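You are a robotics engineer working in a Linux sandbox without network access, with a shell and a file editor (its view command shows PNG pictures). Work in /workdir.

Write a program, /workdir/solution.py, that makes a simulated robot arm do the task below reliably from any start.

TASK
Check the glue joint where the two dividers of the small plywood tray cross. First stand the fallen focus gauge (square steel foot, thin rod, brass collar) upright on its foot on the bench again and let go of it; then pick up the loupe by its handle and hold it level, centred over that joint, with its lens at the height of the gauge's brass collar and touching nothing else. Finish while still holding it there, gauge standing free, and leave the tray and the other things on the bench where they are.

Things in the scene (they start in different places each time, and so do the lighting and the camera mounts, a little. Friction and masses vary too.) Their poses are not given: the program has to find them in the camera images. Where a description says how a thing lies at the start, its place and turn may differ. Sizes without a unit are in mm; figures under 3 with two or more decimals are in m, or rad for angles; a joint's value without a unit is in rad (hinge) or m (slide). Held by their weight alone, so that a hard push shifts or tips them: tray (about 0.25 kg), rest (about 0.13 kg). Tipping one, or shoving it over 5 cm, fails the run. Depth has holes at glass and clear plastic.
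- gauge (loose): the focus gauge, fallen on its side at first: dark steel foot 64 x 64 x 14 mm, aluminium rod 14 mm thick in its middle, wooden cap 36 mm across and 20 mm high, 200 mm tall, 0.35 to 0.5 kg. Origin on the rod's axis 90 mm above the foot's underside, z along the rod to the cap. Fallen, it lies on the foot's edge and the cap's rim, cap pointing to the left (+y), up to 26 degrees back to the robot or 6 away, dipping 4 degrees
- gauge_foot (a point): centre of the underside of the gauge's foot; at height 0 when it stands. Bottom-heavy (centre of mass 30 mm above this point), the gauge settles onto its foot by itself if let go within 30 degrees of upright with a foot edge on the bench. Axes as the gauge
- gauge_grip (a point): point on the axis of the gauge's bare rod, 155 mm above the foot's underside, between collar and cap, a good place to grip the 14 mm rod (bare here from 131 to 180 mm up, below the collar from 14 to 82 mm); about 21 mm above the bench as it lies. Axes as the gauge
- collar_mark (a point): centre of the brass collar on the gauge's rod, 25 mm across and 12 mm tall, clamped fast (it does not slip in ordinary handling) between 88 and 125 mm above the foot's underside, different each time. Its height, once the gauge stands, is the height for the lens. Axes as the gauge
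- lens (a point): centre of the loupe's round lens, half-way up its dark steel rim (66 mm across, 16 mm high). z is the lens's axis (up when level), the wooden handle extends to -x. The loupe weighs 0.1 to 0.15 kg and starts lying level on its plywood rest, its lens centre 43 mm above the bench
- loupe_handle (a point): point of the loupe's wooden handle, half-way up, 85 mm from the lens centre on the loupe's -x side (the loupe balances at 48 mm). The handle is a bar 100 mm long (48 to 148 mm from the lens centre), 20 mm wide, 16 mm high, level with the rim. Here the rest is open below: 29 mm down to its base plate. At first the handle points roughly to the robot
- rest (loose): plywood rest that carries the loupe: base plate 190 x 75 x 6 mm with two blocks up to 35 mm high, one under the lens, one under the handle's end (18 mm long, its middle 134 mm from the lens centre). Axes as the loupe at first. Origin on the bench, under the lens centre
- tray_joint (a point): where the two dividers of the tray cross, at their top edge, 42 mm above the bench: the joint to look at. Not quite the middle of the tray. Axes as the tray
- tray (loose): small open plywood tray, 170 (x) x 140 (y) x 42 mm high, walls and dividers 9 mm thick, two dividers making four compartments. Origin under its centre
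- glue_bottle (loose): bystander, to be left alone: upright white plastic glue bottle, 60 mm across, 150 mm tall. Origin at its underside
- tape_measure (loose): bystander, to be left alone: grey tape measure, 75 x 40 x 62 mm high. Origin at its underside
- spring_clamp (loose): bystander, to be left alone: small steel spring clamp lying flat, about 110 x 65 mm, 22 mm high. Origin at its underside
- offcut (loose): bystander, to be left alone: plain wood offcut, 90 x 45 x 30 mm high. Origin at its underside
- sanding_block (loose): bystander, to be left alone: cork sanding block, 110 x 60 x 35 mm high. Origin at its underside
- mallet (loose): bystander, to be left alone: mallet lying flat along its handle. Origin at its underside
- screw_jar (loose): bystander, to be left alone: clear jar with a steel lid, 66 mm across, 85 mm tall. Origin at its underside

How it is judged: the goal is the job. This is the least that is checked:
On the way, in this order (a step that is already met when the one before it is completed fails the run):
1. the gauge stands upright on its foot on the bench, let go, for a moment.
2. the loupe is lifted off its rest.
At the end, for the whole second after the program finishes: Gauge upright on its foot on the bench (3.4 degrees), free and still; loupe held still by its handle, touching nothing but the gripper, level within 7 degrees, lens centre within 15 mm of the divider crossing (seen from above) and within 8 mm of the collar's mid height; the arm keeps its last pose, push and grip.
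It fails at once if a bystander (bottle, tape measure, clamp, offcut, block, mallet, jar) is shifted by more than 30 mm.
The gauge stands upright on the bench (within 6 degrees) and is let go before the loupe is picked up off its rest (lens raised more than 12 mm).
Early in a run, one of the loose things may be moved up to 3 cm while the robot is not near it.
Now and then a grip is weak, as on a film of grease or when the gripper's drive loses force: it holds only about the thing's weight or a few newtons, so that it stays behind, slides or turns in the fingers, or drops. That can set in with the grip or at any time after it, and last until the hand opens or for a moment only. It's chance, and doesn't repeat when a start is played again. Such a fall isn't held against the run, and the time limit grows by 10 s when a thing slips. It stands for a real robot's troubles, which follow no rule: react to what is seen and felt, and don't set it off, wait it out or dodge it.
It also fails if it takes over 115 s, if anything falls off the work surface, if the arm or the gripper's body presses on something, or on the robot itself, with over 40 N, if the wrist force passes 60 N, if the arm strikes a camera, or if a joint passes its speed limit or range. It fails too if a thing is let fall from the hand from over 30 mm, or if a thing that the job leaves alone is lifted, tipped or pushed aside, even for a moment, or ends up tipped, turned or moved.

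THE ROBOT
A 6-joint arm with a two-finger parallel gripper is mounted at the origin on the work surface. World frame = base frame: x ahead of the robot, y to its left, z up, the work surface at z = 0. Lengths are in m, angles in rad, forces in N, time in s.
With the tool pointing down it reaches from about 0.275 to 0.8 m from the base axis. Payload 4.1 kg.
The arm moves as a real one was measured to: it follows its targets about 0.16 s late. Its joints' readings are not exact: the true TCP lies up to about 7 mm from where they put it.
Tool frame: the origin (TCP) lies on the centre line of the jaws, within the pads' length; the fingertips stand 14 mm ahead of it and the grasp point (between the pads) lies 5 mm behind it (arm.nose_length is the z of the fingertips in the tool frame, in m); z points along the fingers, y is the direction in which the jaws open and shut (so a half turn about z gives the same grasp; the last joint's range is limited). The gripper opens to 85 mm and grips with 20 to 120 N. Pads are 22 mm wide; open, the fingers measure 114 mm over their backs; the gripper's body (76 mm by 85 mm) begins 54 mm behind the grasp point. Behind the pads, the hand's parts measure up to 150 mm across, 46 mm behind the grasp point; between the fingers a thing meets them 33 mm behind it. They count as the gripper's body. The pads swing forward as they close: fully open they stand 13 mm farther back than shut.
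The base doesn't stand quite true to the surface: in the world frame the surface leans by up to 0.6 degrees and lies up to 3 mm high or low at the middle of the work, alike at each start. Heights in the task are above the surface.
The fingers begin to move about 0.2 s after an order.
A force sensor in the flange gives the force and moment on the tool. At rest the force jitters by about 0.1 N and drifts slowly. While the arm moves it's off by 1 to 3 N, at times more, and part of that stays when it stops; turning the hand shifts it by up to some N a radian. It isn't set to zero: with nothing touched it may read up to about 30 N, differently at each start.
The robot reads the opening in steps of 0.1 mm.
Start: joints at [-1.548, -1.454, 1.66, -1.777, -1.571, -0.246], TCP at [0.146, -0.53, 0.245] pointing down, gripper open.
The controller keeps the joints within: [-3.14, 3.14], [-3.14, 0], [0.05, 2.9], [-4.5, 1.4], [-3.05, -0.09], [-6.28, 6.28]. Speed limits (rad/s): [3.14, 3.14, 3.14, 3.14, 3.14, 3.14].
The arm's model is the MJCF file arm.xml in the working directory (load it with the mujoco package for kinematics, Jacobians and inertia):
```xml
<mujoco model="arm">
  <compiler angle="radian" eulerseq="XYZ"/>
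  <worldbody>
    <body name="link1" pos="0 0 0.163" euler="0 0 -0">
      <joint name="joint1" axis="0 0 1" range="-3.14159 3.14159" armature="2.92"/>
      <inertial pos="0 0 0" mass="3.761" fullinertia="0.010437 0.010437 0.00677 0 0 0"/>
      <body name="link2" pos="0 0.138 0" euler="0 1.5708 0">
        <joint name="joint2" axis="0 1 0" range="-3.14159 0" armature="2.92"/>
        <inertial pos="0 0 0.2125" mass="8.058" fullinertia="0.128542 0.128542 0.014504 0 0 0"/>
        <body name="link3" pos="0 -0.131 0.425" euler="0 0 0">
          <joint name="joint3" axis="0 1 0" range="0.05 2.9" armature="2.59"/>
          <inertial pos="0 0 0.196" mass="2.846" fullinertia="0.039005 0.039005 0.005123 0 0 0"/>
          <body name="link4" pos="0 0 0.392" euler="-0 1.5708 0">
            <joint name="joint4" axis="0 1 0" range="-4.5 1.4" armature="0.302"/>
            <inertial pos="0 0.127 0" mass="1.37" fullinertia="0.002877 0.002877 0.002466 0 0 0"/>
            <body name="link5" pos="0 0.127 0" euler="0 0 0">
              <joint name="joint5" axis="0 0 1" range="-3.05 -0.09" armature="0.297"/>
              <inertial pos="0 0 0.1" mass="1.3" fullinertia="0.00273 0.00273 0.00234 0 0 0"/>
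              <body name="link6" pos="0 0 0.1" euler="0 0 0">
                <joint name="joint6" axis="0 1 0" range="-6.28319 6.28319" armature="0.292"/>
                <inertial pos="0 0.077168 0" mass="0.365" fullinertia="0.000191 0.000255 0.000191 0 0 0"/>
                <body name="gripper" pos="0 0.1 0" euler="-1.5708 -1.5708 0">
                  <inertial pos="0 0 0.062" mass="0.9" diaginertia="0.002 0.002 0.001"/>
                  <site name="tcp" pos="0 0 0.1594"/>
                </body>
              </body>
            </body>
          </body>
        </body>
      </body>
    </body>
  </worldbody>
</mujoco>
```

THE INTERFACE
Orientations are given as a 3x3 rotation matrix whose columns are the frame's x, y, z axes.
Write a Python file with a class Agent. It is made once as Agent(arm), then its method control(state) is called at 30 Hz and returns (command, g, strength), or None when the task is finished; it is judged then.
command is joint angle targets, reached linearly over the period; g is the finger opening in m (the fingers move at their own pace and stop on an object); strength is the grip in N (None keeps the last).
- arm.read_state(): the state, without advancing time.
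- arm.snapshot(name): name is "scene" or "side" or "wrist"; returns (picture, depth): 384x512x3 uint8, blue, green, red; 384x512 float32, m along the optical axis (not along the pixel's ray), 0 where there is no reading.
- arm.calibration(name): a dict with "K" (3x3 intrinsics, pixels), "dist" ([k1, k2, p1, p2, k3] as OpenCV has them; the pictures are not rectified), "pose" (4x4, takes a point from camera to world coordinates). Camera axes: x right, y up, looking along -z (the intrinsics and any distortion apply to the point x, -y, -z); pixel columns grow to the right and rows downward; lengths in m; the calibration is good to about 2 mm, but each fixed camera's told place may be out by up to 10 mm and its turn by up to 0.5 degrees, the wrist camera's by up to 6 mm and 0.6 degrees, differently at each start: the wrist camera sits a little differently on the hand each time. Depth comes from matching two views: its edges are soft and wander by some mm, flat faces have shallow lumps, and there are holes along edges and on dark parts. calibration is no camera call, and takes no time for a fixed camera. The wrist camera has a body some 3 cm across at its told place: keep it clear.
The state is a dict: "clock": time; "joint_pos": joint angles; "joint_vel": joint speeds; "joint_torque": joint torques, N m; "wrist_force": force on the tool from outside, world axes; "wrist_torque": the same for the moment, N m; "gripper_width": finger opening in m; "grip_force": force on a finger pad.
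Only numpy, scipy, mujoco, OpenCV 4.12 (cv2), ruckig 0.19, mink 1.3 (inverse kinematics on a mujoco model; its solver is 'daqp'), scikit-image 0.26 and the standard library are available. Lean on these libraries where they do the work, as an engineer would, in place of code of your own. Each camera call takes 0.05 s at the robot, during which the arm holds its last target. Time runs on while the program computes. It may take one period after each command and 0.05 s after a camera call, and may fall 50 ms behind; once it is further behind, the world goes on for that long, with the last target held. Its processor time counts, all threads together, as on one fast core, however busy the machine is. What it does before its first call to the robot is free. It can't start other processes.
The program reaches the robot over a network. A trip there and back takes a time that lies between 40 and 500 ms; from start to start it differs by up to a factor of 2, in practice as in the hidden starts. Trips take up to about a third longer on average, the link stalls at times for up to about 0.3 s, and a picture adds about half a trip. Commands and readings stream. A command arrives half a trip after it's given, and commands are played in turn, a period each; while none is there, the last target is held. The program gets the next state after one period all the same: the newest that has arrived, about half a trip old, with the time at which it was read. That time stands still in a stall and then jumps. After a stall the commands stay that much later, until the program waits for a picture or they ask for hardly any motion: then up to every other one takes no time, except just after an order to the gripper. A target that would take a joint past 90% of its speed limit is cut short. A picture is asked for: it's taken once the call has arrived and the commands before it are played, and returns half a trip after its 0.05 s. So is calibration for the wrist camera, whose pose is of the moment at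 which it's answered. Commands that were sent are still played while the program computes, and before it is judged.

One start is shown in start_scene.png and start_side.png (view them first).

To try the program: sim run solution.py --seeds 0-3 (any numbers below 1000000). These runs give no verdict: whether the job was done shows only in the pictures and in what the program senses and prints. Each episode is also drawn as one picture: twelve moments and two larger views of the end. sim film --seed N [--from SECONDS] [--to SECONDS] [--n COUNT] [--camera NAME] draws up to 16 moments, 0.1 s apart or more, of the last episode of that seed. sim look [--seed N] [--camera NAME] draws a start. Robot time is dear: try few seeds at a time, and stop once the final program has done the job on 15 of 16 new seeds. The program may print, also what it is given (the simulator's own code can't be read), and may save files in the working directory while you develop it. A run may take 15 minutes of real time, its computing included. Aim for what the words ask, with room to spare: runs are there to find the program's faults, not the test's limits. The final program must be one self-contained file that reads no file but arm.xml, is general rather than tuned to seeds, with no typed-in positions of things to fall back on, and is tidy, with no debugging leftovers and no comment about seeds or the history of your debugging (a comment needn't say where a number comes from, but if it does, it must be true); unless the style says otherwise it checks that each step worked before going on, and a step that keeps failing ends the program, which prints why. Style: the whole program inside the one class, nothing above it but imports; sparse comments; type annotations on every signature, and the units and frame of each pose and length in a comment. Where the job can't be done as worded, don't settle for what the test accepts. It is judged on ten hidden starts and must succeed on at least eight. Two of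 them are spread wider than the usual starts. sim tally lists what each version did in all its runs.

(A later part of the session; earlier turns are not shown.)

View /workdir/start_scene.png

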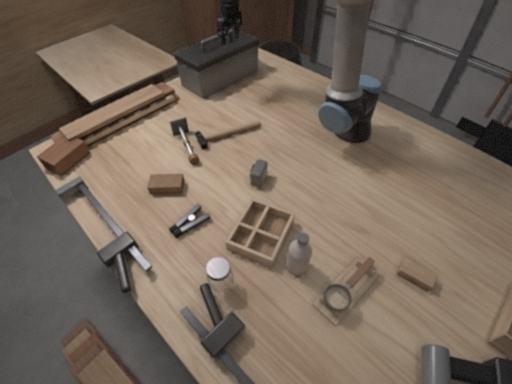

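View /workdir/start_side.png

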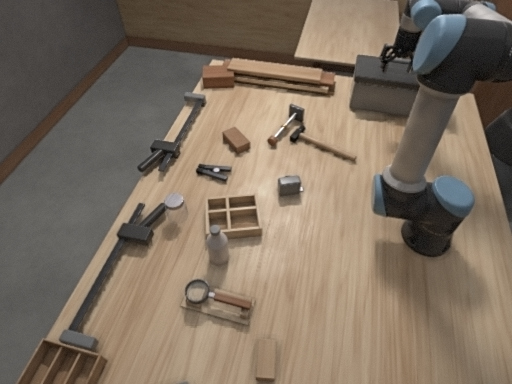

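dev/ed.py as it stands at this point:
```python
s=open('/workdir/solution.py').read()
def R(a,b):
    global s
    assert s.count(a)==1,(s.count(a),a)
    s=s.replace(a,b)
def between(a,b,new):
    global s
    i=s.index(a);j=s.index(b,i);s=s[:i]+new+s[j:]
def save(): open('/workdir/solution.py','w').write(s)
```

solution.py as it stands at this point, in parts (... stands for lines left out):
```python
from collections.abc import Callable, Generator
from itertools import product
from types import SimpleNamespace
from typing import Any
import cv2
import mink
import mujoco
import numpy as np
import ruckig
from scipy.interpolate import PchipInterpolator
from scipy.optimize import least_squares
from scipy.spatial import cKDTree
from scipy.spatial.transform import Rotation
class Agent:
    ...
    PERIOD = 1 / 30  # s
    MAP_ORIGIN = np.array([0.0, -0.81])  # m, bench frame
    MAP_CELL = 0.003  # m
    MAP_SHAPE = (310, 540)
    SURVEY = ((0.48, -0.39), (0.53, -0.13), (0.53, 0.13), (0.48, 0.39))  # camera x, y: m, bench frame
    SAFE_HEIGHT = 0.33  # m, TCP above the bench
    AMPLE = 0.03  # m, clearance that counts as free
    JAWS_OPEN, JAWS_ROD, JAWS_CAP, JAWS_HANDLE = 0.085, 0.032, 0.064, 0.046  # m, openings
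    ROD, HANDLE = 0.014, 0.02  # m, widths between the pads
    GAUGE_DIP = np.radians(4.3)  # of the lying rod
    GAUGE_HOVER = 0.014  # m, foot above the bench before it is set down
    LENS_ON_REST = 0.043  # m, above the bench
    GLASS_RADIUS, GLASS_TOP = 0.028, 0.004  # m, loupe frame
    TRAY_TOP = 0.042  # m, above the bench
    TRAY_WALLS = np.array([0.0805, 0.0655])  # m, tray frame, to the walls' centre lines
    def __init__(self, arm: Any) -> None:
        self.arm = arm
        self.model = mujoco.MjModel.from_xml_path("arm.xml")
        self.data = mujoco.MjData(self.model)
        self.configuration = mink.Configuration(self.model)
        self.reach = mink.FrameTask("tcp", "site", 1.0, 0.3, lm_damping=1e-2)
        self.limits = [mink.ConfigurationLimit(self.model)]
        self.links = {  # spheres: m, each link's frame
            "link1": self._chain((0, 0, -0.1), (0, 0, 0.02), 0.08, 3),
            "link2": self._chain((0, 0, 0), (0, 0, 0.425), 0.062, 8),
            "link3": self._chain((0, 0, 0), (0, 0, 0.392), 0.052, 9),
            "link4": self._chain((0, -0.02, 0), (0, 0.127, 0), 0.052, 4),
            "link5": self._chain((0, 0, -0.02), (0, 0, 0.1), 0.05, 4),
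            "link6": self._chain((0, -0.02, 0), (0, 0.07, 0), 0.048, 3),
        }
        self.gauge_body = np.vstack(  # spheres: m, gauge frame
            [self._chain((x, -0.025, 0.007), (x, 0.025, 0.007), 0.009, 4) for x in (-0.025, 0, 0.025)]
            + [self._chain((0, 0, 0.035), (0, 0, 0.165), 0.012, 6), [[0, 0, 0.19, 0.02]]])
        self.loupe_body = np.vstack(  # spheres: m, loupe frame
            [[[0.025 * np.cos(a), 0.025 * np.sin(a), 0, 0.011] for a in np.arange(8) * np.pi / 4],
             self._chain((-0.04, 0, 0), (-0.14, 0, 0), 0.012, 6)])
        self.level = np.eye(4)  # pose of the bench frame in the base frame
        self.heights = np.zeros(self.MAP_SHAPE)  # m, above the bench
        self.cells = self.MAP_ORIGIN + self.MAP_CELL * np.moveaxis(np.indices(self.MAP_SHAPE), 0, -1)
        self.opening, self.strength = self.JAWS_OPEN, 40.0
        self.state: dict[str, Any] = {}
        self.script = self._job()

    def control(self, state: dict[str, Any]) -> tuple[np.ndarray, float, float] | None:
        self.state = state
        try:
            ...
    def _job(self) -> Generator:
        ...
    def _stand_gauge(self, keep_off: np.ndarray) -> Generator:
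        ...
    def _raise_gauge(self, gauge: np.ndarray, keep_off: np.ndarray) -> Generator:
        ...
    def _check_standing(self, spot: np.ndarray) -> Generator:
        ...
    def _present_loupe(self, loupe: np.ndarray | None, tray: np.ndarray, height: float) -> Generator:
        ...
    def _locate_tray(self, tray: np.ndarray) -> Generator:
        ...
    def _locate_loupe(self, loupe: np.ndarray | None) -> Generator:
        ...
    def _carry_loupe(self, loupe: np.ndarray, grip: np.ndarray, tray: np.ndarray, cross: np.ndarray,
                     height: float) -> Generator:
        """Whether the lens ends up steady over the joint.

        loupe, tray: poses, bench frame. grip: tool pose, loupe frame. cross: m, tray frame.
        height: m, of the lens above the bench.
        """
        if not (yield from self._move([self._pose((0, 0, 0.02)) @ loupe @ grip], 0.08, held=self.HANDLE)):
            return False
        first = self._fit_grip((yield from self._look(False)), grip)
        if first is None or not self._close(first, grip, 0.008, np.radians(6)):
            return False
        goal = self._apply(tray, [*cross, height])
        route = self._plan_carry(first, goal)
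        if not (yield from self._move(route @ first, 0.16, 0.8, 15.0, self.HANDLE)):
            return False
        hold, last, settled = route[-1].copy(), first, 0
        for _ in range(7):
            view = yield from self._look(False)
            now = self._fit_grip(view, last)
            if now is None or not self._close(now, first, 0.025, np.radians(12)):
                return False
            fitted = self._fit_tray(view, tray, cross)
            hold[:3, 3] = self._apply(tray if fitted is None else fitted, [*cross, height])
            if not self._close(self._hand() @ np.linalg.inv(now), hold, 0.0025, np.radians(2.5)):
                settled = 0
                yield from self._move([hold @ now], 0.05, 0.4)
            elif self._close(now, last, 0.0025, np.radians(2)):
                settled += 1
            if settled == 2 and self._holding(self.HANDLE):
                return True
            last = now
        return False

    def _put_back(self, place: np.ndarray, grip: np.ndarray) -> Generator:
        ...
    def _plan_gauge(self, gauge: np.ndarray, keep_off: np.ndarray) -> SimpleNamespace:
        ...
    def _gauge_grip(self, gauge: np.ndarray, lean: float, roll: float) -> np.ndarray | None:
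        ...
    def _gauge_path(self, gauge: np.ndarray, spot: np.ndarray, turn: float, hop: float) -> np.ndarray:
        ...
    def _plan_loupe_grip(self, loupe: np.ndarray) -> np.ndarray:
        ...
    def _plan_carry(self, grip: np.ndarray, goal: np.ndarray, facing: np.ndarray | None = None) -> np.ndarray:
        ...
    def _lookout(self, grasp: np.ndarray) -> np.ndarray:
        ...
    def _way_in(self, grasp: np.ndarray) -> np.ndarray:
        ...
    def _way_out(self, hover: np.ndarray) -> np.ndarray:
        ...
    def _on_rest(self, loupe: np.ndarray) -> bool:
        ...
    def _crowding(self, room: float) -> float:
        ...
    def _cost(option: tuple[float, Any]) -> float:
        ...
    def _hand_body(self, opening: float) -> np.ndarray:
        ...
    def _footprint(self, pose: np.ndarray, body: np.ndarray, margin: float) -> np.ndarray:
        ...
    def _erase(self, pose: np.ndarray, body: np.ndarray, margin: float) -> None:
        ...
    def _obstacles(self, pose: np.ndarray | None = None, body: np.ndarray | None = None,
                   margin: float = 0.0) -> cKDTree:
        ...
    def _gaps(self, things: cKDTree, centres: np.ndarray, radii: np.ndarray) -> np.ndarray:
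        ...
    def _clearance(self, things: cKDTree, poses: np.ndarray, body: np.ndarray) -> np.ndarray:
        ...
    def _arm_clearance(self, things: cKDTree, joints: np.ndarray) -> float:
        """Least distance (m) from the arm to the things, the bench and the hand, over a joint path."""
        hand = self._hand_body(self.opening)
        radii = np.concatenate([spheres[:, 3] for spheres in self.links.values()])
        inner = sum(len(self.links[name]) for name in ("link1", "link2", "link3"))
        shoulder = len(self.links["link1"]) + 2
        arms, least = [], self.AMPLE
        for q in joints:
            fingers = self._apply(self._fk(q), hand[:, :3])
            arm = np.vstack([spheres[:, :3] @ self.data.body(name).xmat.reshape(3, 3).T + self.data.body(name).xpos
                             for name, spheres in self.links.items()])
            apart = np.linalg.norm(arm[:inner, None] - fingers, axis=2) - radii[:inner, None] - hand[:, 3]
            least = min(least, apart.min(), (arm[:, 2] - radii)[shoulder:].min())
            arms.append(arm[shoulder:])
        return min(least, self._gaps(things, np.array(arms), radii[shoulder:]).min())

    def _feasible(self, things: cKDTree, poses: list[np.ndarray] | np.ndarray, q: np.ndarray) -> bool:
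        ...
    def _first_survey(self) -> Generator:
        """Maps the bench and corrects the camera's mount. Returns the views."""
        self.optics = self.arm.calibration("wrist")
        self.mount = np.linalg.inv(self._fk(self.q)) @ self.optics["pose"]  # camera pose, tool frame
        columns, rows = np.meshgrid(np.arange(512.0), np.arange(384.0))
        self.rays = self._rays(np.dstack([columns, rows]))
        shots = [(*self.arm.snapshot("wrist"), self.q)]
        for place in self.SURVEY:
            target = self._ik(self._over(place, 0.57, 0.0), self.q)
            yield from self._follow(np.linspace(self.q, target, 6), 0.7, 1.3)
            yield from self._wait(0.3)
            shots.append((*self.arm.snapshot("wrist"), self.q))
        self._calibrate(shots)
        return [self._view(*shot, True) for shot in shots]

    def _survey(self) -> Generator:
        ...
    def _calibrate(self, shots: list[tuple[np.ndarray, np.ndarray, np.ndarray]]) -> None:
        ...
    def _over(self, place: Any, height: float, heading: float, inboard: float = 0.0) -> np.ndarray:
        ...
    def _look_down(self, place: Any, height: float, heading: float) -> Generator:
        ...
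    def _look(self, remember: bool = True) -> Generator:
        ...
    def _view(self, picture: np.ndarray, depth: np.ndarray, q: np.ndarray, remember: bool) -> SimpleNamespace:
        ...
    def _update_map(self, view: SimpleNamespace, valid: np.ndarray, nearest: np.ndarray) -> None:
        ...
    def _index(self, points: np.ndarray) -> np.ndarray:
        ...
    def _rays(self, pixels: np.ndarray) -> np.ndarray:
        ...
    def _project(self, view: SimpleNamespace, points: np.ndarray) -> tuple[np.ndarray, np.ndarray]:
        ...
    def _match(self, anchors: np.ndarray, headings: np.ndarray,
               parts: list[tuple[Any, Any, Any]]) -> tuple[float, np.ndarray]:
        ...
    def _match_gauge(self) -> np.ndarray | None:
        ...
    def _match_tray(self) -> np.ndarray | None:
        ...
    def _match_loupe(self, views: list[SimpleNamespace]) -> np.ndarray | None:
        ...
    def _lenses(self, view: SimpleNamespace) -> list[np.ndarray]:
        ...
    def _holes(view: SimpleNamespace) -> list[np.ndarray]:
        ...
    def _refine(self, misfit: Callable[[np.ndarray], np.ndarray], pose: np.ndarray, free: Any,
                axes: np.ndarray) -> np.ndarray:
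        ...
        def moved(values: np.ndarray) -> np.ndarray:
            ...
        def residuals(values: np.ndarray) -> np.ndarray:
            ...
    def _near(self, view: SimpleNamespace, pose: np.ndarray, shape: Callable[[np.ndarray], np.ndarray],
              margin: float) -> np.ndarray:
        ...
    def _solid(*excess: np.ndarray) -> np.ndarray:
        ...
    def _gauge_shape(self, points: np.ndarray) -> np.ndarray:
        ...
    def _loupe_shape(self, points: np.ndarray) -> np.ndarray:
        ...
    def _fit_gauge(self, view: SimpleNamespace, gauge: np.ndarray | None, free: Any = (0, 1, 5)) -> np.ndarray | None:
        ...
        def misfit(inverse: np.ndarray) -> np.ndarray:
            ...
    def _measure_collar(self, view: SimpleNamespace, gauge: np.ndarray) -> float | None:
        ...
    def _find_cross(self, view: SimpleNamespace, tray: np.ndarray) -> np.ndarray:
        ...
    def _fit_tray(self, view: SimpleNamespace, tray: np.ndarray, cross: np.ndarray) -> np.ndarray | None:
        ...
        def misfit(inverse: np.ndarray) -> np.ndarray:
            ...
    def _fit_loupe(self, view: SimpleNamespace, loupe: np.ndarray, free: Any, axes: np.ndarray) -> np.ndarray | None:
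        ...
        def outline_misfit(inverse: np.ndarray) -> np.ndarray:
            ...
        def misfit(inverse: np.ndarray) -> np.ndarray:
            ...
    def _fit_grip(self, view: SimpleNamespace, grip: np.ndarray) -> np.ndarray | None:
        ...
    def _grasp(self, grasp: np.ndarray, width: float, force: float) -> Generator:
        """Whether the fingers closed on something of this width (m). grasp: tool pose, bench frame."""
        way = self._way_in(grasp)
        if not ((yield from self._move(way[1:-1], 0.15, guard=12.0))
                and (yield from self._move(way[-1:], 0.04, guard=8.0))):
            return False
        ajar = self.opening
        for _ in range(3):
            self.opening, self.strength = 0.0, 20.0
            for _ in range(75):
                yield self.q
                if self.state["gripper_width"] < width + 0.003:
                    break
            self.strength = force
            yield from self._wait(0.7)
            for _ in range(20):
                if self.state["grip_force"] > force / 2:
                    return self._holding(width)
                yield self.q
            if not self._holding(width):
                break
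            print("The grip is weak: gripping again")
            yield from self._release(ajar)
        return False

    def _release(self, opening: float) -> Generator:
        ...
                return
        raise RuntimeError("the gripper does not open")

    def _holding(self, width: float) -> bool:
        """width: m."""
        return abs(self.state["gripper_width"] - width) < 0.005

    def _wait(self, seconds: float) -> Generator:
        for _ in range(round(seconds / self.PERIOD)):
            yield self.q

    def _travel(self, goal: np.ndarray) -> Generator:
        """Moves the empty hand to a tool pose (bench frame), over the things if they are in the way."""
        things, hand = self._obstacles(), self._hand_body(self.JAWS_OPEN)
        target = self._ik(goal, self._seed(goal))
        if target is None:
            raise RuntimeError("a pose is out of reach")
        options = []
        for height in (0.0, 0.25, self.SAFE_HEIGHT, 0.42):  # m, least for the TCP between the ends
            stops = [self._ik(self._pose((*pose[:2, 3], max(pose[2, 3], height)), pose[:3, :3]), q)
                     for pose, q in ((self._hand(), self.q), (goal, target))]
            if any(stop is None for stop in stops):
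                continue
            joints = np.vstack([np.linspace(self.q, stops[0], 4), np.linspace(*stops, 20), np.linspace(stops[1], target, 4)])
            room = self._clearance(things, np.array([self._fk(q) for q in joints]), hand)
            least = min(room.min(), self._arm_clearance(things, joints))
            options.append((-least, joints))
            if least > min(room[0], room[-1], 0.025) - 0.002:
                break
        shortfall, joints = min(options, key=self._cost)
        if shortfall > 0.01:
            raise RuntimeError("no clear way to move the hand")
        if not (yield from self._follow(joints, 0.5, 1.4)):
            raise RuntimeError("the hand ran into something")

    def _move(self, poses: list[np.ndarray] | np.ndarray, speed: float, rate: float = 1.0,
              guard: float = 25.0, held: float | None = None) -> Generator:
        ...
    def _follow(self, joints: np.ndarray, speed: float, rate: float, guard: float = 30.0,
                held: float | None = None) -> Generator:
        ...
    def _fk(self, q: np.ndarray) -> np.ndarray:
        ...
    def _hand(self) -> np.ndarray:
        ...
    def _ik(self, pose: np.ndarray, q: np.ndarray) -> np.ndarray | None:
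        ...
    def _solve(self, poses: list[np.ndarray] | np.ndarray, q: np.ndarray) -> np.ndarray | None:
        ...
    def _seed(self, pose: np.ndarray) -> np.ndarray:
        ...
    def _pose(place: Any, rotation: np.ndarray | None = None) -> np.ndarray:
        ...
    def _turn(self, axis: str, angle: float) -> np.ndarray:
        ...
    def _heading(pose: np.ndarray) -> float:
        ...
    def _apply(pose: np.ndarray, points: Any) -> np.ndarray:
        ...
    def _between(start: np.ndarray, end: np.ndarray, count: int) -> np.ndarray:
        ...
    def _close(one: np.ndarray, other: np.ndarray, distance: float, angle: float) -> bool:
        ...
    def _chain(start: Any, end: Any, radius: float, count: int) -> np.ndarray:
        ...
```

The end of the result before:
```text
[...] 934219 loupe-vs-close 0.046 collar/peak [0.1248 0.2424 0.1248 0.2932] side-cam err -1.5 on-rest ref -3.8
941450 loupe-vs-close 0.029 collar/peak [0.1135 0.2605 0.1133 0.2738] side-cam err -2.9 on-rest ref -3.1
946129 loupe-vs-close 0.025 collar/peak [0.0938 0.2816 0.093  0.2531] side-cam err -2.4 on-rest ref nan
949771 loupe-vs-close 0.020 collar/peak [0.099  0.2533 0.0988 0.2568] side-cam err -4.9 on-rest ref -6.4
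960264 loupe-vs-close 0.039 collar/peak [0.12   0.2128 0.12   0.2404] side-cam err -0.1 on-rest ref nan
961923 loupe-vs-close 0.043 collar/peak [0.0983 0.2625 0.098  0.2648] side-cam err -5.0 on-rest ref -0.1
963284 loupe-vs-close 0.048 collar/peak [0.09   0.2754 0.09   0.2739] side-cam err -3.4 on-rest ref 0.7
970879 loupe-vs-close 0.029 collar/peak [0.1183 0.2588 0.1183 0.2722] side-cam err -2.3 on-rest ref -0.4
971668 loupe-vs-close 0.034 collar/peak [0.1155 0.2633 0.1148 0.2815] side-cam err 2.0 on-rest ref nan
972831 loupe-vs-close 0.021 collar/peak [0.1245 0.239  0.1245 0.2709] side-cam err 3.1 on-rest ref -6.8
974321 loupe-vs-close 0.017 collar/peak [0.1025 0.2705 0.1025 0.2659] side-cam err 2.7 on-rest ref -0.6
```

```bash
cd /workdir; cat > dev/e7.py <<'E'
from ed import *
R("if first is None or not self._close(first, grip, 0.008, np.radians(6)):","if first is None or not self._firm() or not self._close(first, grip, 0.008, np.radians(6)):")
R('''            elif self._close(now, last, 0.0025, np.radians(2)):
                settled += 1
''','''            else:
                settled = settled + 1 if self._close(now, last, 0.0012, np.radians(1.2)) else 0
''')
R('if self.state["grip_force"] > force / 2:','if self._firm():')
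R('''    def _wait(''','''    def _firm(self) -> bool:
        return self.state["grip_force"] > self.strength / 2

    def _wait(''')
R("np.array([self._fk(q) for q in joints]), hand)","np.linalg.inv(self.level) @ [self._fk(q) for q in joints], hand)")
R("return min(least, self._gaps(things, np.array(arms), radii[shoulder:]).min())","return min(least, self._gaps(things, self._apply(np.linalg.inv(self.level), arms), radii[shoulder:]).min())")
R('''        self.state: dict[str, Any] = {}
''','''        self.state: dict[str, Any] = {}
        self.q = np.zeros(6)  # joint targets last sent
        self.optics: dict[str, np.ndarray] = {}
        self.mount = np.eye(4)  # pose of the wrist camera in the tool frame
        self.rays = np.zeros((384, 512, 3))  # through each pixel, camera frame
''')
R("""@ self.optics["pose"]  # camera pose, tool frame""","""@ self.optics["pose"]""")
save()
E
python3 dev/e7.py; sed -n 1,420p solution.py; awk 'length>120{print FILENAME": "FNR": "length}' solution.py; wc -l solution.py
```

```text
from collections.abc import Callable, Generator
from itertools import product
from types import SimpleNamespace
from typing import Any

import cv2
import mink
import mujoco
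import numpy as np
import ruckig
from scipy.interpolate import PchipInterpolator
from scipy.optimize import least_squares
from scipy.spatial import cKDTree
from scipy.spatial.transform import Rotation


class Agent:
    """Stands the focus gauge up, then holds the loupe over the tray's joint at collar height.

    Units are m, rad, N and s throughout. A pose is a 4x4 matrix. Frames:
      base   the robot's base, as the joint readings give it
      bench  the base frame levelled so that the surface last seen is z = 0
      tool   TCP, z along the fingers, y along the jaws, camera on the +x side
      gauge  centre of the foot's underside, z along the rod; lying, x points up
      loupe  lens centre, z along its axis, handle to -x
      tray   under its centre, x along its long side
    Spheres are rows of (x, y, z, radius). Steps that take robot time are generators of
    joint targets.
    """

    PERIOD = 1 / 30  # s
    MAP_ORIGIN = np.array([0.0, -0.81])  # m, bench frame
    MAP_CELL = 0.003  # m
    MAP_SHAPE = (310, 540)
    SURVEY = ((0.48, -0.39), (0.53, -0.13), (0.53, 0.13), (0.48, 0.39))  # camera x, y: m, bench frame
    SAFE_HEIGHT = 0.33  # m, TCP above the bench
    AMPLE = 0.03  # m, clearance that counts as free

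    JAWS_OPEN, JAWS_ROD, JAWS_CAP, JAWS_HANDLE = 0.085, 0.032, 0.064, 0.046  # m, openings
    ROD, HANDLE = 0.014, 0.02  # m, widths between the pads
    GAUGE_DIP = np.radians(4.3)  # of the lying rod
    GAUGE_HOVER = 0.014  # m, foot above the bench before it is set down
    LENS_ON_REST = 0.043  # m, above the bench
    GLASS_RADIUS, GLASS_TOP = 0.028, 0.004  # m, loupe frame
    TRAY_TOP = 0.042  # m, above the bench
    TRAY_WALLS = np.array([0.0805, 0.0655])  # m, tray frame, to the walls' centre lines

    def __init__(self, arm: Any) -> None:
        self.arm = arm
        self.model = mujoco.MjModel.from_xml_path("arm.xml")
        self.data = mujoco.MjData(self.model)
        self.configuration = mink.Configuration(self.model)
        self.reach = mink.FrameTask("tcp", "site", 1.0, 0.3, lm_damping=1e-2)
        self.limits = [mink.ConfigurationLimit(self.model)]
        self.links = {  # spheres: m, each link's frame
            "link1": self._chain((0, 0, -0.1), (0, 0, 0.02), 0.08, 3),
            "link2": self._chain((0, 0, 0), (0, 0, 0.425), 0.062, 8),
            "link3": self._chain((0, 0, 0), (0, 0, 0.392), 0.052, 9),
            "link4": self._chain((0, -0.02, 0), (0, 0.127, 0), 0.052, 4),
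            "link5": self._chain((0, 0, -0.02), (0, 0, 0.1), 0.05, 4),
            "link6": self._chain((0, -0.02, 0), (0, 0.07, 0), 0.048, 3),
        }
        self.gauge_body = np.vstack(  # spheres: m, gauge frame
            [self._chain((x, -0.025, 0.007), (x, 0.025, 0.007), 0.009, 4) for x in (-0.025, 0, 0.025)]
            + [self._chain((0, 0, 0.035), (0, 0, 0.165), 0.012, 6), [[0, 0, 0.19, 0.02]]])
        self.loupe_body = np.vstack(  # spheres: m, loupe frame
            [[[0.025 * np.cos(a), 0.025 * np.sin(a), 0, 0.011] for a in np.arange(8) * np.pi / 4],
             self._chain((-0.04, 0, 0), (-0.14, 0, 0), 0.012, 6)])
        self.level = np.eye(4)  # pose of the bench frame in the base frame
        self.heights = np.zeros(self.MAP_SHAPE)  # m, above the bench
        self.cells = self.MAP_ORIGIN + self.MAP_CELL * np.moveaxis(np.indices(self.MAP_SHAPE), 0, -1)
        self.opening, self.strength = self.JAWS_OPEN, 40.0
        self.state: dict[str, Any] = {}
        self.q = np.zeros(6)  # joint targets last sent
        self.optics: dict[str, np.ndarray] = {}
        self.mount = np.eye(4)  # pose of the wrist camera in the tool frame
        self.rays = np.zeros((384, 512, 3))  # through each pixel, camera frame
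        self.script = self._job()

    def control(self, state: dict[str, Any]) -> tuple[np.ndarray, float, float] | None:
        self.state = state
        try:
            return next(self.script), self.opening, self.strength
        except StopIteration:
            return None
        except RuntimeError as reason:
            print(f"Stopped: {reason}")
            return None

    # ---- The job

    def _job(self) -> Generator:
        self.q = np.array(self.state["joint_pos"])
        views = yield from self._first_survey()
        tray, loupe = self._match_tray(), self._match_loupe(views)
        if tray is None or loupe is None:
            views = yield from self._survey()
            tray, loupe = self._match_tray(), self._match_loupe(views)
        if tray is None or loupe is None:
            raise RuntimeError("cannot find the " + ("tray" if tray is None else "loupe"))
        keep_off = np.array([tray[:3, 3], loupe[:3, 3], self._apply(loupe, [-0.11, 0, 0])])
        collar = yield from self._stand_gauge(keep_off)
        yield from self._present_loupe(loupe, tray, collar)
        print(f"Done: gauge standing, lens held over the joint {collar * 1000:.0f} mm above the bench")

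    def _stand_gauge(self, keep_off: np.ndarray) -> Generator:
        """Returns the collar's height (m, gauge frame). keep_off: points, m, bench frame."""
        for attempt in range(5):
            gauge = self._match_gauge()
            if gauge is None:
                yield from self._survey()
                gauge = self._match_gauge()
            if gauge is None:
                raise RuntimeError("cannot find the gauge")
            heading = np.arctan2(-gauge[1, 2], -gauge[0, 2])
            view = yield from self._look_down(self._apply(gauge, [0, 0, 0.1]), 0.38 + 0.02 * attempt, heading)
            gauge = self._fit_gauge(view, self._match_gauge())
            collar = None if gauge is None else self._measure_collar(view, gauge)
            if collar is None:
                print("The gauge or its collar is not clear in the picture")
                continue
            spot = yield from self._raise_gauge(gauge, keep_off)
            if spot is not None and (yield from self._check_standing(spot)):
                return collar
            print("The gauge is not standing yet")
        raise RuntimeError("could not stand the gauge up")

    def _raise_gauge(self, gauge: np.ndarray, keep_off: np.ndarray) -> Generator:
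        """One try. Returns where the gauge was let go (m, bench frame), or None if it had moved.

        gauge: pose, bench frame. keep_off: points, m, bench frame.
        """
        plan = self._plan_gauge(gauge, keep_off)
        self.opening = self.JAWS_ROD
        yield from self._travel(self._lookout(gauge @ plan.grip))
        view = yield from self._look()
        seen = self._fit_gauge(view, gauge)
        if seen is None or np.linalg.norm(seen[:3, 3] - gauge[:3, 3]) > 0.01:
            return None
        carry = self._gauge_path(seen, plan.spot, plan.turn, plan.hop) @ plan.grip
        gripped = yield from self._grasp(carry[0], self.ROD, 100.0)
        self._erase(seen, self.gauge_body, 0.012)
        # Even after a slip the move is finished: opened in the air, the hand can hook the cap.
        if not (gripped and (yield from self._move(carry[1:], 0.16, 0.8, 28.0))):
            yield from self._release(self.JAWS_CAP)
            yield from self._move([self._lookout(self._hand())], 0.15)
            return self._apply(seen, [0, 0, 0.08]) * [1, 1, 0]
        way_out = self._way_out(carry[-1])
        if self._holding(self.ROD):
            # The arm is stiff and the link slow, so the bench is felt for at a crawl.
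            yield from self._wait(0.7)
            yield from self._move(way_out[:1], 0.0025, guard=8.0)
        # Narrower than the cap, so that a gauge hanging by it is still lowered evenly.
        yield from self._release(0.026)
        yield from self._move(way_out[:1], 0.02, guard=10.0)
        yield from self._release(self.JAWS_CAP)
        yield from self._move(way_out[1:2], 0.1)
        yield from self._move(way_out[2:], 0.3)
        self.heights[self._footprint(self._pose((*plan.spot, 0)), self.gauge_body[-1:], 0.005)] = 0.2
        return np.r_[plan.spot, 0]

    def _check_standing(self, spot: np.ndarray) -> Generator:
        """Whether the gauge is upright on the bench near spot (m, bench frame)."""
        self.opening = self.JAWS_OPEN
        for offset in ((-0.07, 0, 0), (-0.03, 0.07, 0), (-0.03, -0.07, 0)):  # m, bench frame
            view = yield from self._look_down(spot + offset, 0.5, 0.0)
            near = np.linalg.norm(view.points[:, :2] - spot[:2], axis=1) < 0.2
            cap = view.points[near & (np.abs(view.points[:, 2] - 0.2) < 0.012)]
            if len(cap) < 100:
                return False
            spot = np.median(cap, axis=0) * [1, 1, 0]
            guesses = [self._pose(spot) @ self._turn("z", a) for a in np.radians(np.arange(0, 90, 10))]
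            foot = view.points[(view.points[:, 2] > 0.01) & (np.linalg.norm(view.points - spot, axis=1) < 0.05)]
            covered = [np.sum(self._gauge_shape(self._apply(np.linalg.inv(pose), foot)) < 0.002) for pose in guesses]
            gauge = self._fit_gauge(view, guesses[np.argmax(covered)], range(6))
            if gauge is not None and gauge[2, 2] > np.cos(np.radians(3)) and abs(gauge[2, 3]) < 0.005:
                return True
        raise RuntimeError("the gauge is up but not flat on the bench")

    def _present_loupe(self, loupe: np.ndarray | None, tray: np.ndarray, height: float) -> Generator:
        """loupe, tray: rough poses, bench frame. height: m, of the lens above the bench."""
        for _ in range(5):
            tray, cross = yield from self._locate_tray(tray)
            loupe, grip = yield from self._locate_loupe(loupe)
            if (yield from self._grasp(loupe @ grip, self.HANDLE, 60.0)):
                self._erase(loupe, self.loupe_body, 0.006)
                if (yield from self._carry_loupe(loupe, grip, tray, cross, height)):
                    return
                if self._holding(self.HANDLE):
                    print("The loupe is loose in the fingers: putting it back")
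                    yield from self._put_back(loupe, grip)
                else:
                    print("The loupe has slipped out")
            yield from self._release(self.JAWS_HANDLE)
            yield from self._move([self._pose((0, 0, 0.1)) @ self._hand()], 0.2)
            self.opening = self.JAWS_OPEN
            view = yield from self._look_down(self._hand()[:3, 3] + [0.05, 0, 0], 0.5, 0.0)
            loupe = self._match_loupe([view])
        raise RuntimeError("could not hold the loupe over the joint")

    def _locate_tray(self, tray: np.ndarray) -> Generator:
        """Returns the tray's pose (bench frame) and the dividers' crossing (x, y: m, tray frame)."""
        for _ in range(3):
            view = yield from self._look_down(tray[:3, 3] - [0.03, 0, 0], 0.42, 0.0)
            match = self._match_tray()
            if match is not None:
                tray = match
                cross = self._find_cross(view, tray)
                fitted = self._fit_tray(view, tray, cross)
                if fitted is not None:
                    return fitted, self._find_cross(view, fitted)
        raise RuntimeError("cannot make out the tray's dividers")

    def _locate_loupe(self, loupe: np.ndarray | None) -> Generator:
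        """Ends just above the handle. Returns the loupe's pose (bench frame) and the tool's (loupe frame)."""
        for _ in range(4):
            if loupe is None:
                self.opening = self.JAWS_OPEN
                loupe = self._match_loupe((yield from self._survey()))
                if loupe is None:
                    continue
            self.opening = self.JAWS_HANDLE
            yield from self._travel(self._lookout(loupe @ self._plan_loupe_grip(loupe)))
            expected, loupe = loupe, self._match_loupe([(yield from self._look())])
            if loupe is not None and self._close(loupe, expected, 0.015, np.radians(12)):
                return loupe, self._plan_loupe_grip(loupe)
        raise RuntimeError("cannot find the loupe")

    def _carry_loupe(self, loupe: np.ndarray, grip: np.ndarray, tray: np.ndarray, cross: np.ndarray,
                     height: float) -> Generator:
        """Whether the lens ends up steady over the joint.

        loupe, tray: poses, bench frame. grip: tool pose, loupe frame. cross: m, tray frame.
        height: m, of the lens above the bench.
        """
        if not (yield from self._move([self._pose((0, 0, 0.02)) @ loupe @ grip], 0.08, held=self.HANDLE)):
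            return False
        first = self._fit_grip((yield from self._look(False)), grip)
        if first is None or not self._firm() or not self._close(first, grip, 0.008, np.radians(6)):
            return False
        goal = self._apply(tray, [*cross, height])
        route = self._plan_carry(first, goal)
        if not (yield from self._move(route @ first, 0.16, 0.8, 15.0, self.HANDLE)):
            return False
        hold, last, settled = route[-1].copy(), first, 0
        for _ in range(7):
            view = yield from self._look(False)
            now = self._fit_grip(view, last)
            if now is None or not self._close(now, first, 0.025, np.radians(12)):
                return False
            fitted = self._fit_tray(view, tray, cross)
            hold[:3, 3] = self._apply(tray if fitted is None else fitted, [*cross, height])
            if not self._close(self._hand() @ np.linalg.inv(now), hold, 0.0025, np.radians(2.5)):
                settled = 0
                yield from self._move([hold @ now], 0.05, 0.4)
            else:
                settled = settled + 1 if self._close(now, last, 0.0012, np.radians(1.2)) else 0
            if settled == 2 and self._holding(self.HANDLE):
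                return True
            last = now
        return False

    def _put_back(self, place: np.ndarray, grip: np.ndarray) -> Generator:
        """Lays the loupe where it was taken from. place: pose, bench frame. grip: tool pose, loupe frame."""
        away = np.linalg.norm((self._hand() - place @ grip)[:2, 3]) > 0.02
        if away:
            yield from self._move([self._pose((0, 0, 0.05)) @ self._hand()], 0.1, held=self.HANDLE)
        for gap in (0.04, 0.003) if away else (0.003,):  # m, above the place
            seen = self._fit_grip((yield from self._look(False)), grip)
            if not self._holding(self.HANDLE):
                return
            grip = grip if seen is None else seen
            target = self._pose((0, 0, gap)) @ place
            if gap > 0.01:
                route = self._plan_carry(grip, target[:3, 3], target[:3, :3])
                yield from self._move(route @ grip, 0.16, 0.8, 15.0, self.HANDLE)
            else:
                yield from self._move([target @ grip], 0.02, 0.4, 6.0, self.HANDLE)

    # ---- Planning

    def _plan_gauge(self, gauge: np.ndarray, keep_off: np.ndarray) -> SimpleNamespace:
        """Chooses a grip, a free spot and a way to it for the gauge (pose, bench frame)."""
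        things = self._obstacles(gauge, self.gauge_body, 0.012)
        hand, opened = self._hand_body(self.JAWS_ROD), self._hand_body(self.JAWS_CAP)
        grips = []
        for lean in np.radians([30, 20, 10, 0]):
            options = []
            for roll in np.radians([0, -10, 10, -20, 20]):
                grip = self._gauge_grip(gauge, lean, roll)
                room = -1 if grip is None else self._clearance(things, self._way_in(gauge @ grip), hand).min()
                if room > 0:
                    options.append((self._crowding(room) - 1.5 * lean + 3 * abs(roll), grip))
            for cost, grip in sorted(options, key=self._cost):
                if self._feasible(things, self._way_in(gauge @ grip), self._seed(gauge @ grip)):
                    grips.append((cost, grip))
                    break

        middle = self._apply(gauge, [0, 0, 0.08])[:2]
        spots = middle + 0.02 * (np.indices((21, 21)).reshape(2, -1).T - 10)
        free = things.query(np.c_[spots, np.zeros(len(spots))], distance_upper_bound=0.1)[0]
        apart = np.linalg.norm(spots[:, None] - keep_off[:, :2], axis=2).min(axis=1)
        radius = np.linalg.norm(spots, axis=1)
        costs = (12 * np.linalg.norm(spots - middle, axis=1) + 60 * np.maximum(0.08 - free, 0)
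                 + 25 * np.maximum(0.22 - apart, 0) + 20 * np.maximum(np.abs(radius - 0.53) - 0.13, 0))
        usable = np.flatnonzero((free > 0.052) & (apart > 0.14))
        usable = usable[np.argsort(costs[usable])]

        resting = self._clearance(things, gauge[None], self.gauge_body)[0]
        for batch in (usable[:8], usable[8:40:2], usable[40:200:8]):
            options = []
            for index, turn, hop in product(batch, np.radians([0, -30, 30, -60, 60, -90, 90]), (0.0, 0.06)):
                path = self._gauge_path(gauge, spots[index], turn, hop)
                room = self._clearance(things, path, self.gauge_body)
                if room[1] < min(resting - 0.003, 0.003) or room[2:].min() < min(resting, 0.006):
                    continue
                cost = costs[index] + 0.5 * abs(turn) + 25 * hop + self._crowding(room[2:].min())
                for grip_cost, grip in grips:
                    poses = np.concatenate([path @ grip, self._way_out(path[-1] @ grip)])
                    hand_room = min(self._clearance(things, poses[1:-4], hand).min(),
                                    self._clearance(things, poses[-4:], opened).min())
                    if hand_room > 0.002:
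                        plan = SimpleNamespace(grip=grip, spot=spots[index], turn=turn, hop=hop, poses=poses)
                        options.append((cost + grip_cost + self._crowding(hand_room), plan))
            for _, plan in sorted(options, key=self._cost)[:60]:
                poses = [*self._way_in(plan.poses[0]), *plan.poses[1:]]
                if self._feasible(things, poses, self._seed(poses[0])):
                    return plan
        raise RuntimeError("no clear way to stand the gauge up")

    def _gauge_grip(self, gauge: np.ndarray, lean: float, roll: float) -> np.ndarray | None:
        """Tool pose (gauge frame) between collar and cap, or None if the fingertips would graze the bench.

        Leaning the hand toward the cap keeps the wrist high once the rod is upright.
        gauge: pose, bench frame.
        """
        along = 0.175 - 0.011 / np.cos(lean) - 0.0166 * np.tan(lean)  # m, gauge frame: pads 5 mm short of the cap
        square = self._pose((0, 0, along), np.array([[0, 0, -1], [0, -1, 0], [-1, 0, 0]]))
        half = self.JAWS_ROD / 2 + 0.0075
        tips = list(product((-0.011, 0.011), (-half, half), [self.arm.nose_length]))  # m, tool frame
        for ahead in np.arange(0.002, 0.0085, 0.001):  # m, rod ahead of the TCP
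            grip = self._turn("z", roll) @ square @ self._turn("y", lean) @ self._pose((0, 0, -ahead))
            if self._apply(gauge @ grip, tips)[:, 2].min() > 0.004:
                return grip
        return None

    def _gauge_path(self, gauge: np.ndarray, spot: np.ndarray, turn: float, hop: float) -> np.ndarray:
        """Gauge poses (bench frame) from lying to upright over spot (x, y: m, bench frame).

        The foot skims the bench, so that a slip does no harm, unless it must hop (m) over things.
        """
        part = np.linspace(0, 1, 11)
        rise = np.radians(5 + 85 * part)
        shift = np.clip((part - 0.2) / 0.6, 0, 1) if hop else np.minimum(part / 0.7, 1)
        gap = 0.006 + (self.GAUGE_HOVER - 0.006) * part + hop * np.minimum(1, 5 * np.minimum(part, 1 - part))
        heading = np.arctan2(gauge[1, 2], gauge[0, 2]) + np.pi + turn * part
        path = np.tile(np.eye(4), (len(part), 1, 1))
        path[:, :3, :3] = Rotation.from_euler("ZY", np.c_[heading, rise - np.pi / 2]).as_matrix()
        path[:, :2, 3] = gauge[:2, 3] + shift[:, None] * (spot - gauge[:2, 3])
        path[:, 2, 3] = gap + 0.032 * np.cos(rise) + max(gauge[2, 3] - 0.033, 0) * (1 - part)
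        return np.concatenate([gauge[None], path])

    def _plan_loupe_grip(self, loupe: np.ndarray) -> np.ndarray:
        """Tool pose (loupe frame) on the handle, near the balance point. loupe: pose, bench frame."""
        things = self._obstacles(loupe, self.loupe_body, 0.008)
        hand = self._hand_body(self.JAWS_HANDLE)
        sink = 0.002 if self._on_rest(loupe) else -0.009  # m, TCP below the handle's middle
        options = []
        for back, lean in product((0.067, 0.078, 0.09), np.radians([0, 15, 30, -15])):
            grip = self._pose((-back, 0, -sink)) @ self._turn("x", np.pi) @ self._turn("y", lean)
            grip[2, 3] += 0.011 * abs(np.sin(lean))
            room = min(self._clearance(things, self._way_in(loupe @ grip), hand).min(), 0.012)
            if room > -0.004:
                options.append((20 * back + abs(lean) - 150 * room, grip))
        for _, grip in sorted(options, key=self._cost):
            poses = self._way_in(loupe @ grip)
            if self._feasible(things, poses, self._seed(poses[0])):
                return grip
        raise RuntimeError("no clear way to grip the loupe")

    def _plan_carry(self, grip: np.ndarray, goal: np.ndarray, facing: np.ndarray | None = None) -> np.ndarray:
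        """Loupe poses (bench frame) to goal (m, bench frame), as low as is clear.

        grip: tool pose, loupe frame. facing: final rotation, bench frame; level in any heading if None.
        """
        things = self._obstacles()
        start = self._hand() @ np.linalg.inv(grip)
        hand = self._hand_body(self.HANDLE)
        body = np.vstack([self.loupe_body, np.c_[self._apply(grip, hand[:, :3]), hand[:, 3]]])
        heading, outward = self._heading(start), np.arctan2(goal[1], goal[0])
        ends = [facing]
        if facing is None:
            ends = [self._turn("z", a)[:3, :3] for a in (heading, *(outward + np.radians(np.arange(-90, 91, 30))))]
        side = np.cross(goal - start[:3, 3], [0, 0, 1])
        side /= max(np.linalg.norm(side), 1e-6)
        options = []
        for end, lift, swerve in product(ends, (0, 0.03, 0.06, 0.1, 0.16), (0, -0.07, 0.07)):
            cruise = max(goal[2], start[2, 3], 0.095) + lift
            up = self._pose((*start[:2, 3], cruise), start[:3, :3])
            across = self._between(up, self._pose((*goal[:2], cruise), end), 12)
            across[:, :3, 3] += swerve * np.sin(np.linspace(0, np.pi, 13)[1:, None]) * side
            route = np.concatenate([[up], across, self._between(across[-1], self._pose(goal, end), 3)])
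            room = self._clearance(things, route, body)
            turn = Rotation.from_matrix(start[:3, :3].T @ end).magnitude()
            cost = self._crowding(room.min()) + self._crowding(room[-1]) + 15 * lift + 8 * abs(swerve) + 0.5 * turn
            if room.min() > 0.003:
                options.append((cost, route))
        for _, route in sorted(options, key=self._cost)[:40]:
            if self._feasible(things, route @ grip, self.q):
                return route
        raise RuntimeError("no clear way to carry the loupe")

    def _lookout(self, grasp: np.ndarray) -> np.ndarray:
        """Tool pose from which a grasp is checked and begun; both in the bench frame."""
        return grasp @ self._pose((0.02, 0, -0.13))

    def _way_in(self, grasp: np.ndarray) -> np.ndarray:
        """Tool poses (bench frame) from the lookout down to the grasp."""
        return np.array([self._lookout(grasp)] + [grasp @ self._pose((0, 0, -back)) for back in (0.07, 0.04, 0.02, 0)])

solution.py: 949: 125
1088 solution.py
```

```bash
cd /workdir; cat > dev/e8.py <<'E'
from ed import *
R("            joints = np.vstack([np.linspace(self.q, stops[0], 4), np.linspace(*stops, 20), np.linspace(stops[1], target, 4)])",
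  "            joints = np.vstack([np.linspace(self.q, stops[0], 4), np.linspace(*stops, 20),\n                                np.linspace(stops[1], target, 4)])")
save()
E
python3 dev/e8.py; python3 - <<'E'
import ast,collections
t=ast.parse(open('/workdir/solution.py').read())
print({type(n).__name__ for n in t.body})
fs=[n for n in ast.walk(t) if isinstance(n,ast.FunctionDef)]
print([f.name for f in fs if f.returns is None or any(a.annotation is None and a.arg!='self' for a in f.args.args+([f.args.vararg] if f.args.vararg else []))])
print([k for k,c in collections.Counter(f.name for f in fs).items() if c>1], len(fs))
src=open('/workdir/solution.py').read();print([f.name for f in fs if src.count(f.name)<2])
E
sim run solution.py --seeds 100-107
```

```text
{'ClassDef', 'ImportFrom', 'Import'}
[]
['misfit'] 84
['__init__']
seed 100: ran (51.63 s, 2.4 s of it while the program computed)
  peaks (forces smoothed over 0.04 s; joint_speed as a share of its limit): {'wrist_N': 11.51, 'joint_speed': 0.44}
  printed:
    Done: gauge standing, lens held over the joint 126 mm above the bench
seed 101: ran (50.58 s, 2.47 s of it while the program computed)
  peaks (forces smoothed over 0.04 s; joint_speed as a share of its limit): {'wrist_N': 15.16, 'joint_speed': 0.44}
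  printed:
    Done: gauge standing, lens held over the joint 103 mm above the bench
seed 102: ran (53.28 s, 2.33 s of it while the program computed)
  peaks (forces smoothed over 0.04 s; joint_speed as a share of its limit): {'wrist_N': 19.02, 'joint_speed': 0.44}
  printed:
    Done: gauge standing, lens held over the joint 123 mm above the bench
seed 103: ran (51.85 s, 2.32 s of it while the program computed)
  peaks (forces smoothed over 0.04 s; joint_speed as a share of its limit): {'wrist_N': 20.93, 'joint_speed': 0.44}
  printed:
    Done: gauge standing, lens held over the joint 98 mm above the bench
seed 104: ran (54.56 s, 2.29 s of it while the program computed)
  peaks (forces smoothed over 0.04 s; joint_speed as a share of its limit): {'wrist_N': 19.09, 'joint_speed': 0.45}
  printed:
    The grip is weak: gripping again
    Done: gauge standing, lens held over the joint 102 mm above the bench
seed 105: ran (53.78 s, 1.99 s of it while the program computed)
  peaks (forces smoothed over 0.04 s; joint_speed as a share of its limit): {'wrist_N': 32.02, 'joint_speed': 0.44}
  printed:
    Done: gauge standing, lens held over the joint 105 mm above the bench
seed 106: ran (54.09 s, 2.07 s of it while the program computed)
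  peaks (forces smoothed over 0.04 s; joint_speed as a share of its limit): {'wrist_N': 19.12, 'joint_speed': 0.44}
  printed:
    Done: gauge standing, lens held over the joint 114 mm above the bench
seed 107: ran (48.43 s, 2.02 s of it while the program computed)
  peaks (forces smoothed over 0.04 s; joint_speed as a share of its limit): {'wrist_N': 16.72, 'joint_speed': 0.44}
  printed:
    Done: gauge standing, lens held over the joint 99 mm above the bench
seed 100 drawn, picture: /workdir/pics/film_52_100.png
seed 101 drawn, picture: /workdir/pics/film_52_101.png
seed 102 drawn, picture: /workdir/pics/film_52_102.png
seed 103 drawn, picture: /workdir/pics/film_52_103.png
seed 104 drawn, picture: /workdir/pics/film_52_104.png
seed 105 drawn, picture: /workdir/pics/film_52_105.png
seed 106 drawn, picture: /workdir/pics/film_52_106.png
seed 107 drawn, picture: /workdir/pics/film_52_107.png
8 run
```

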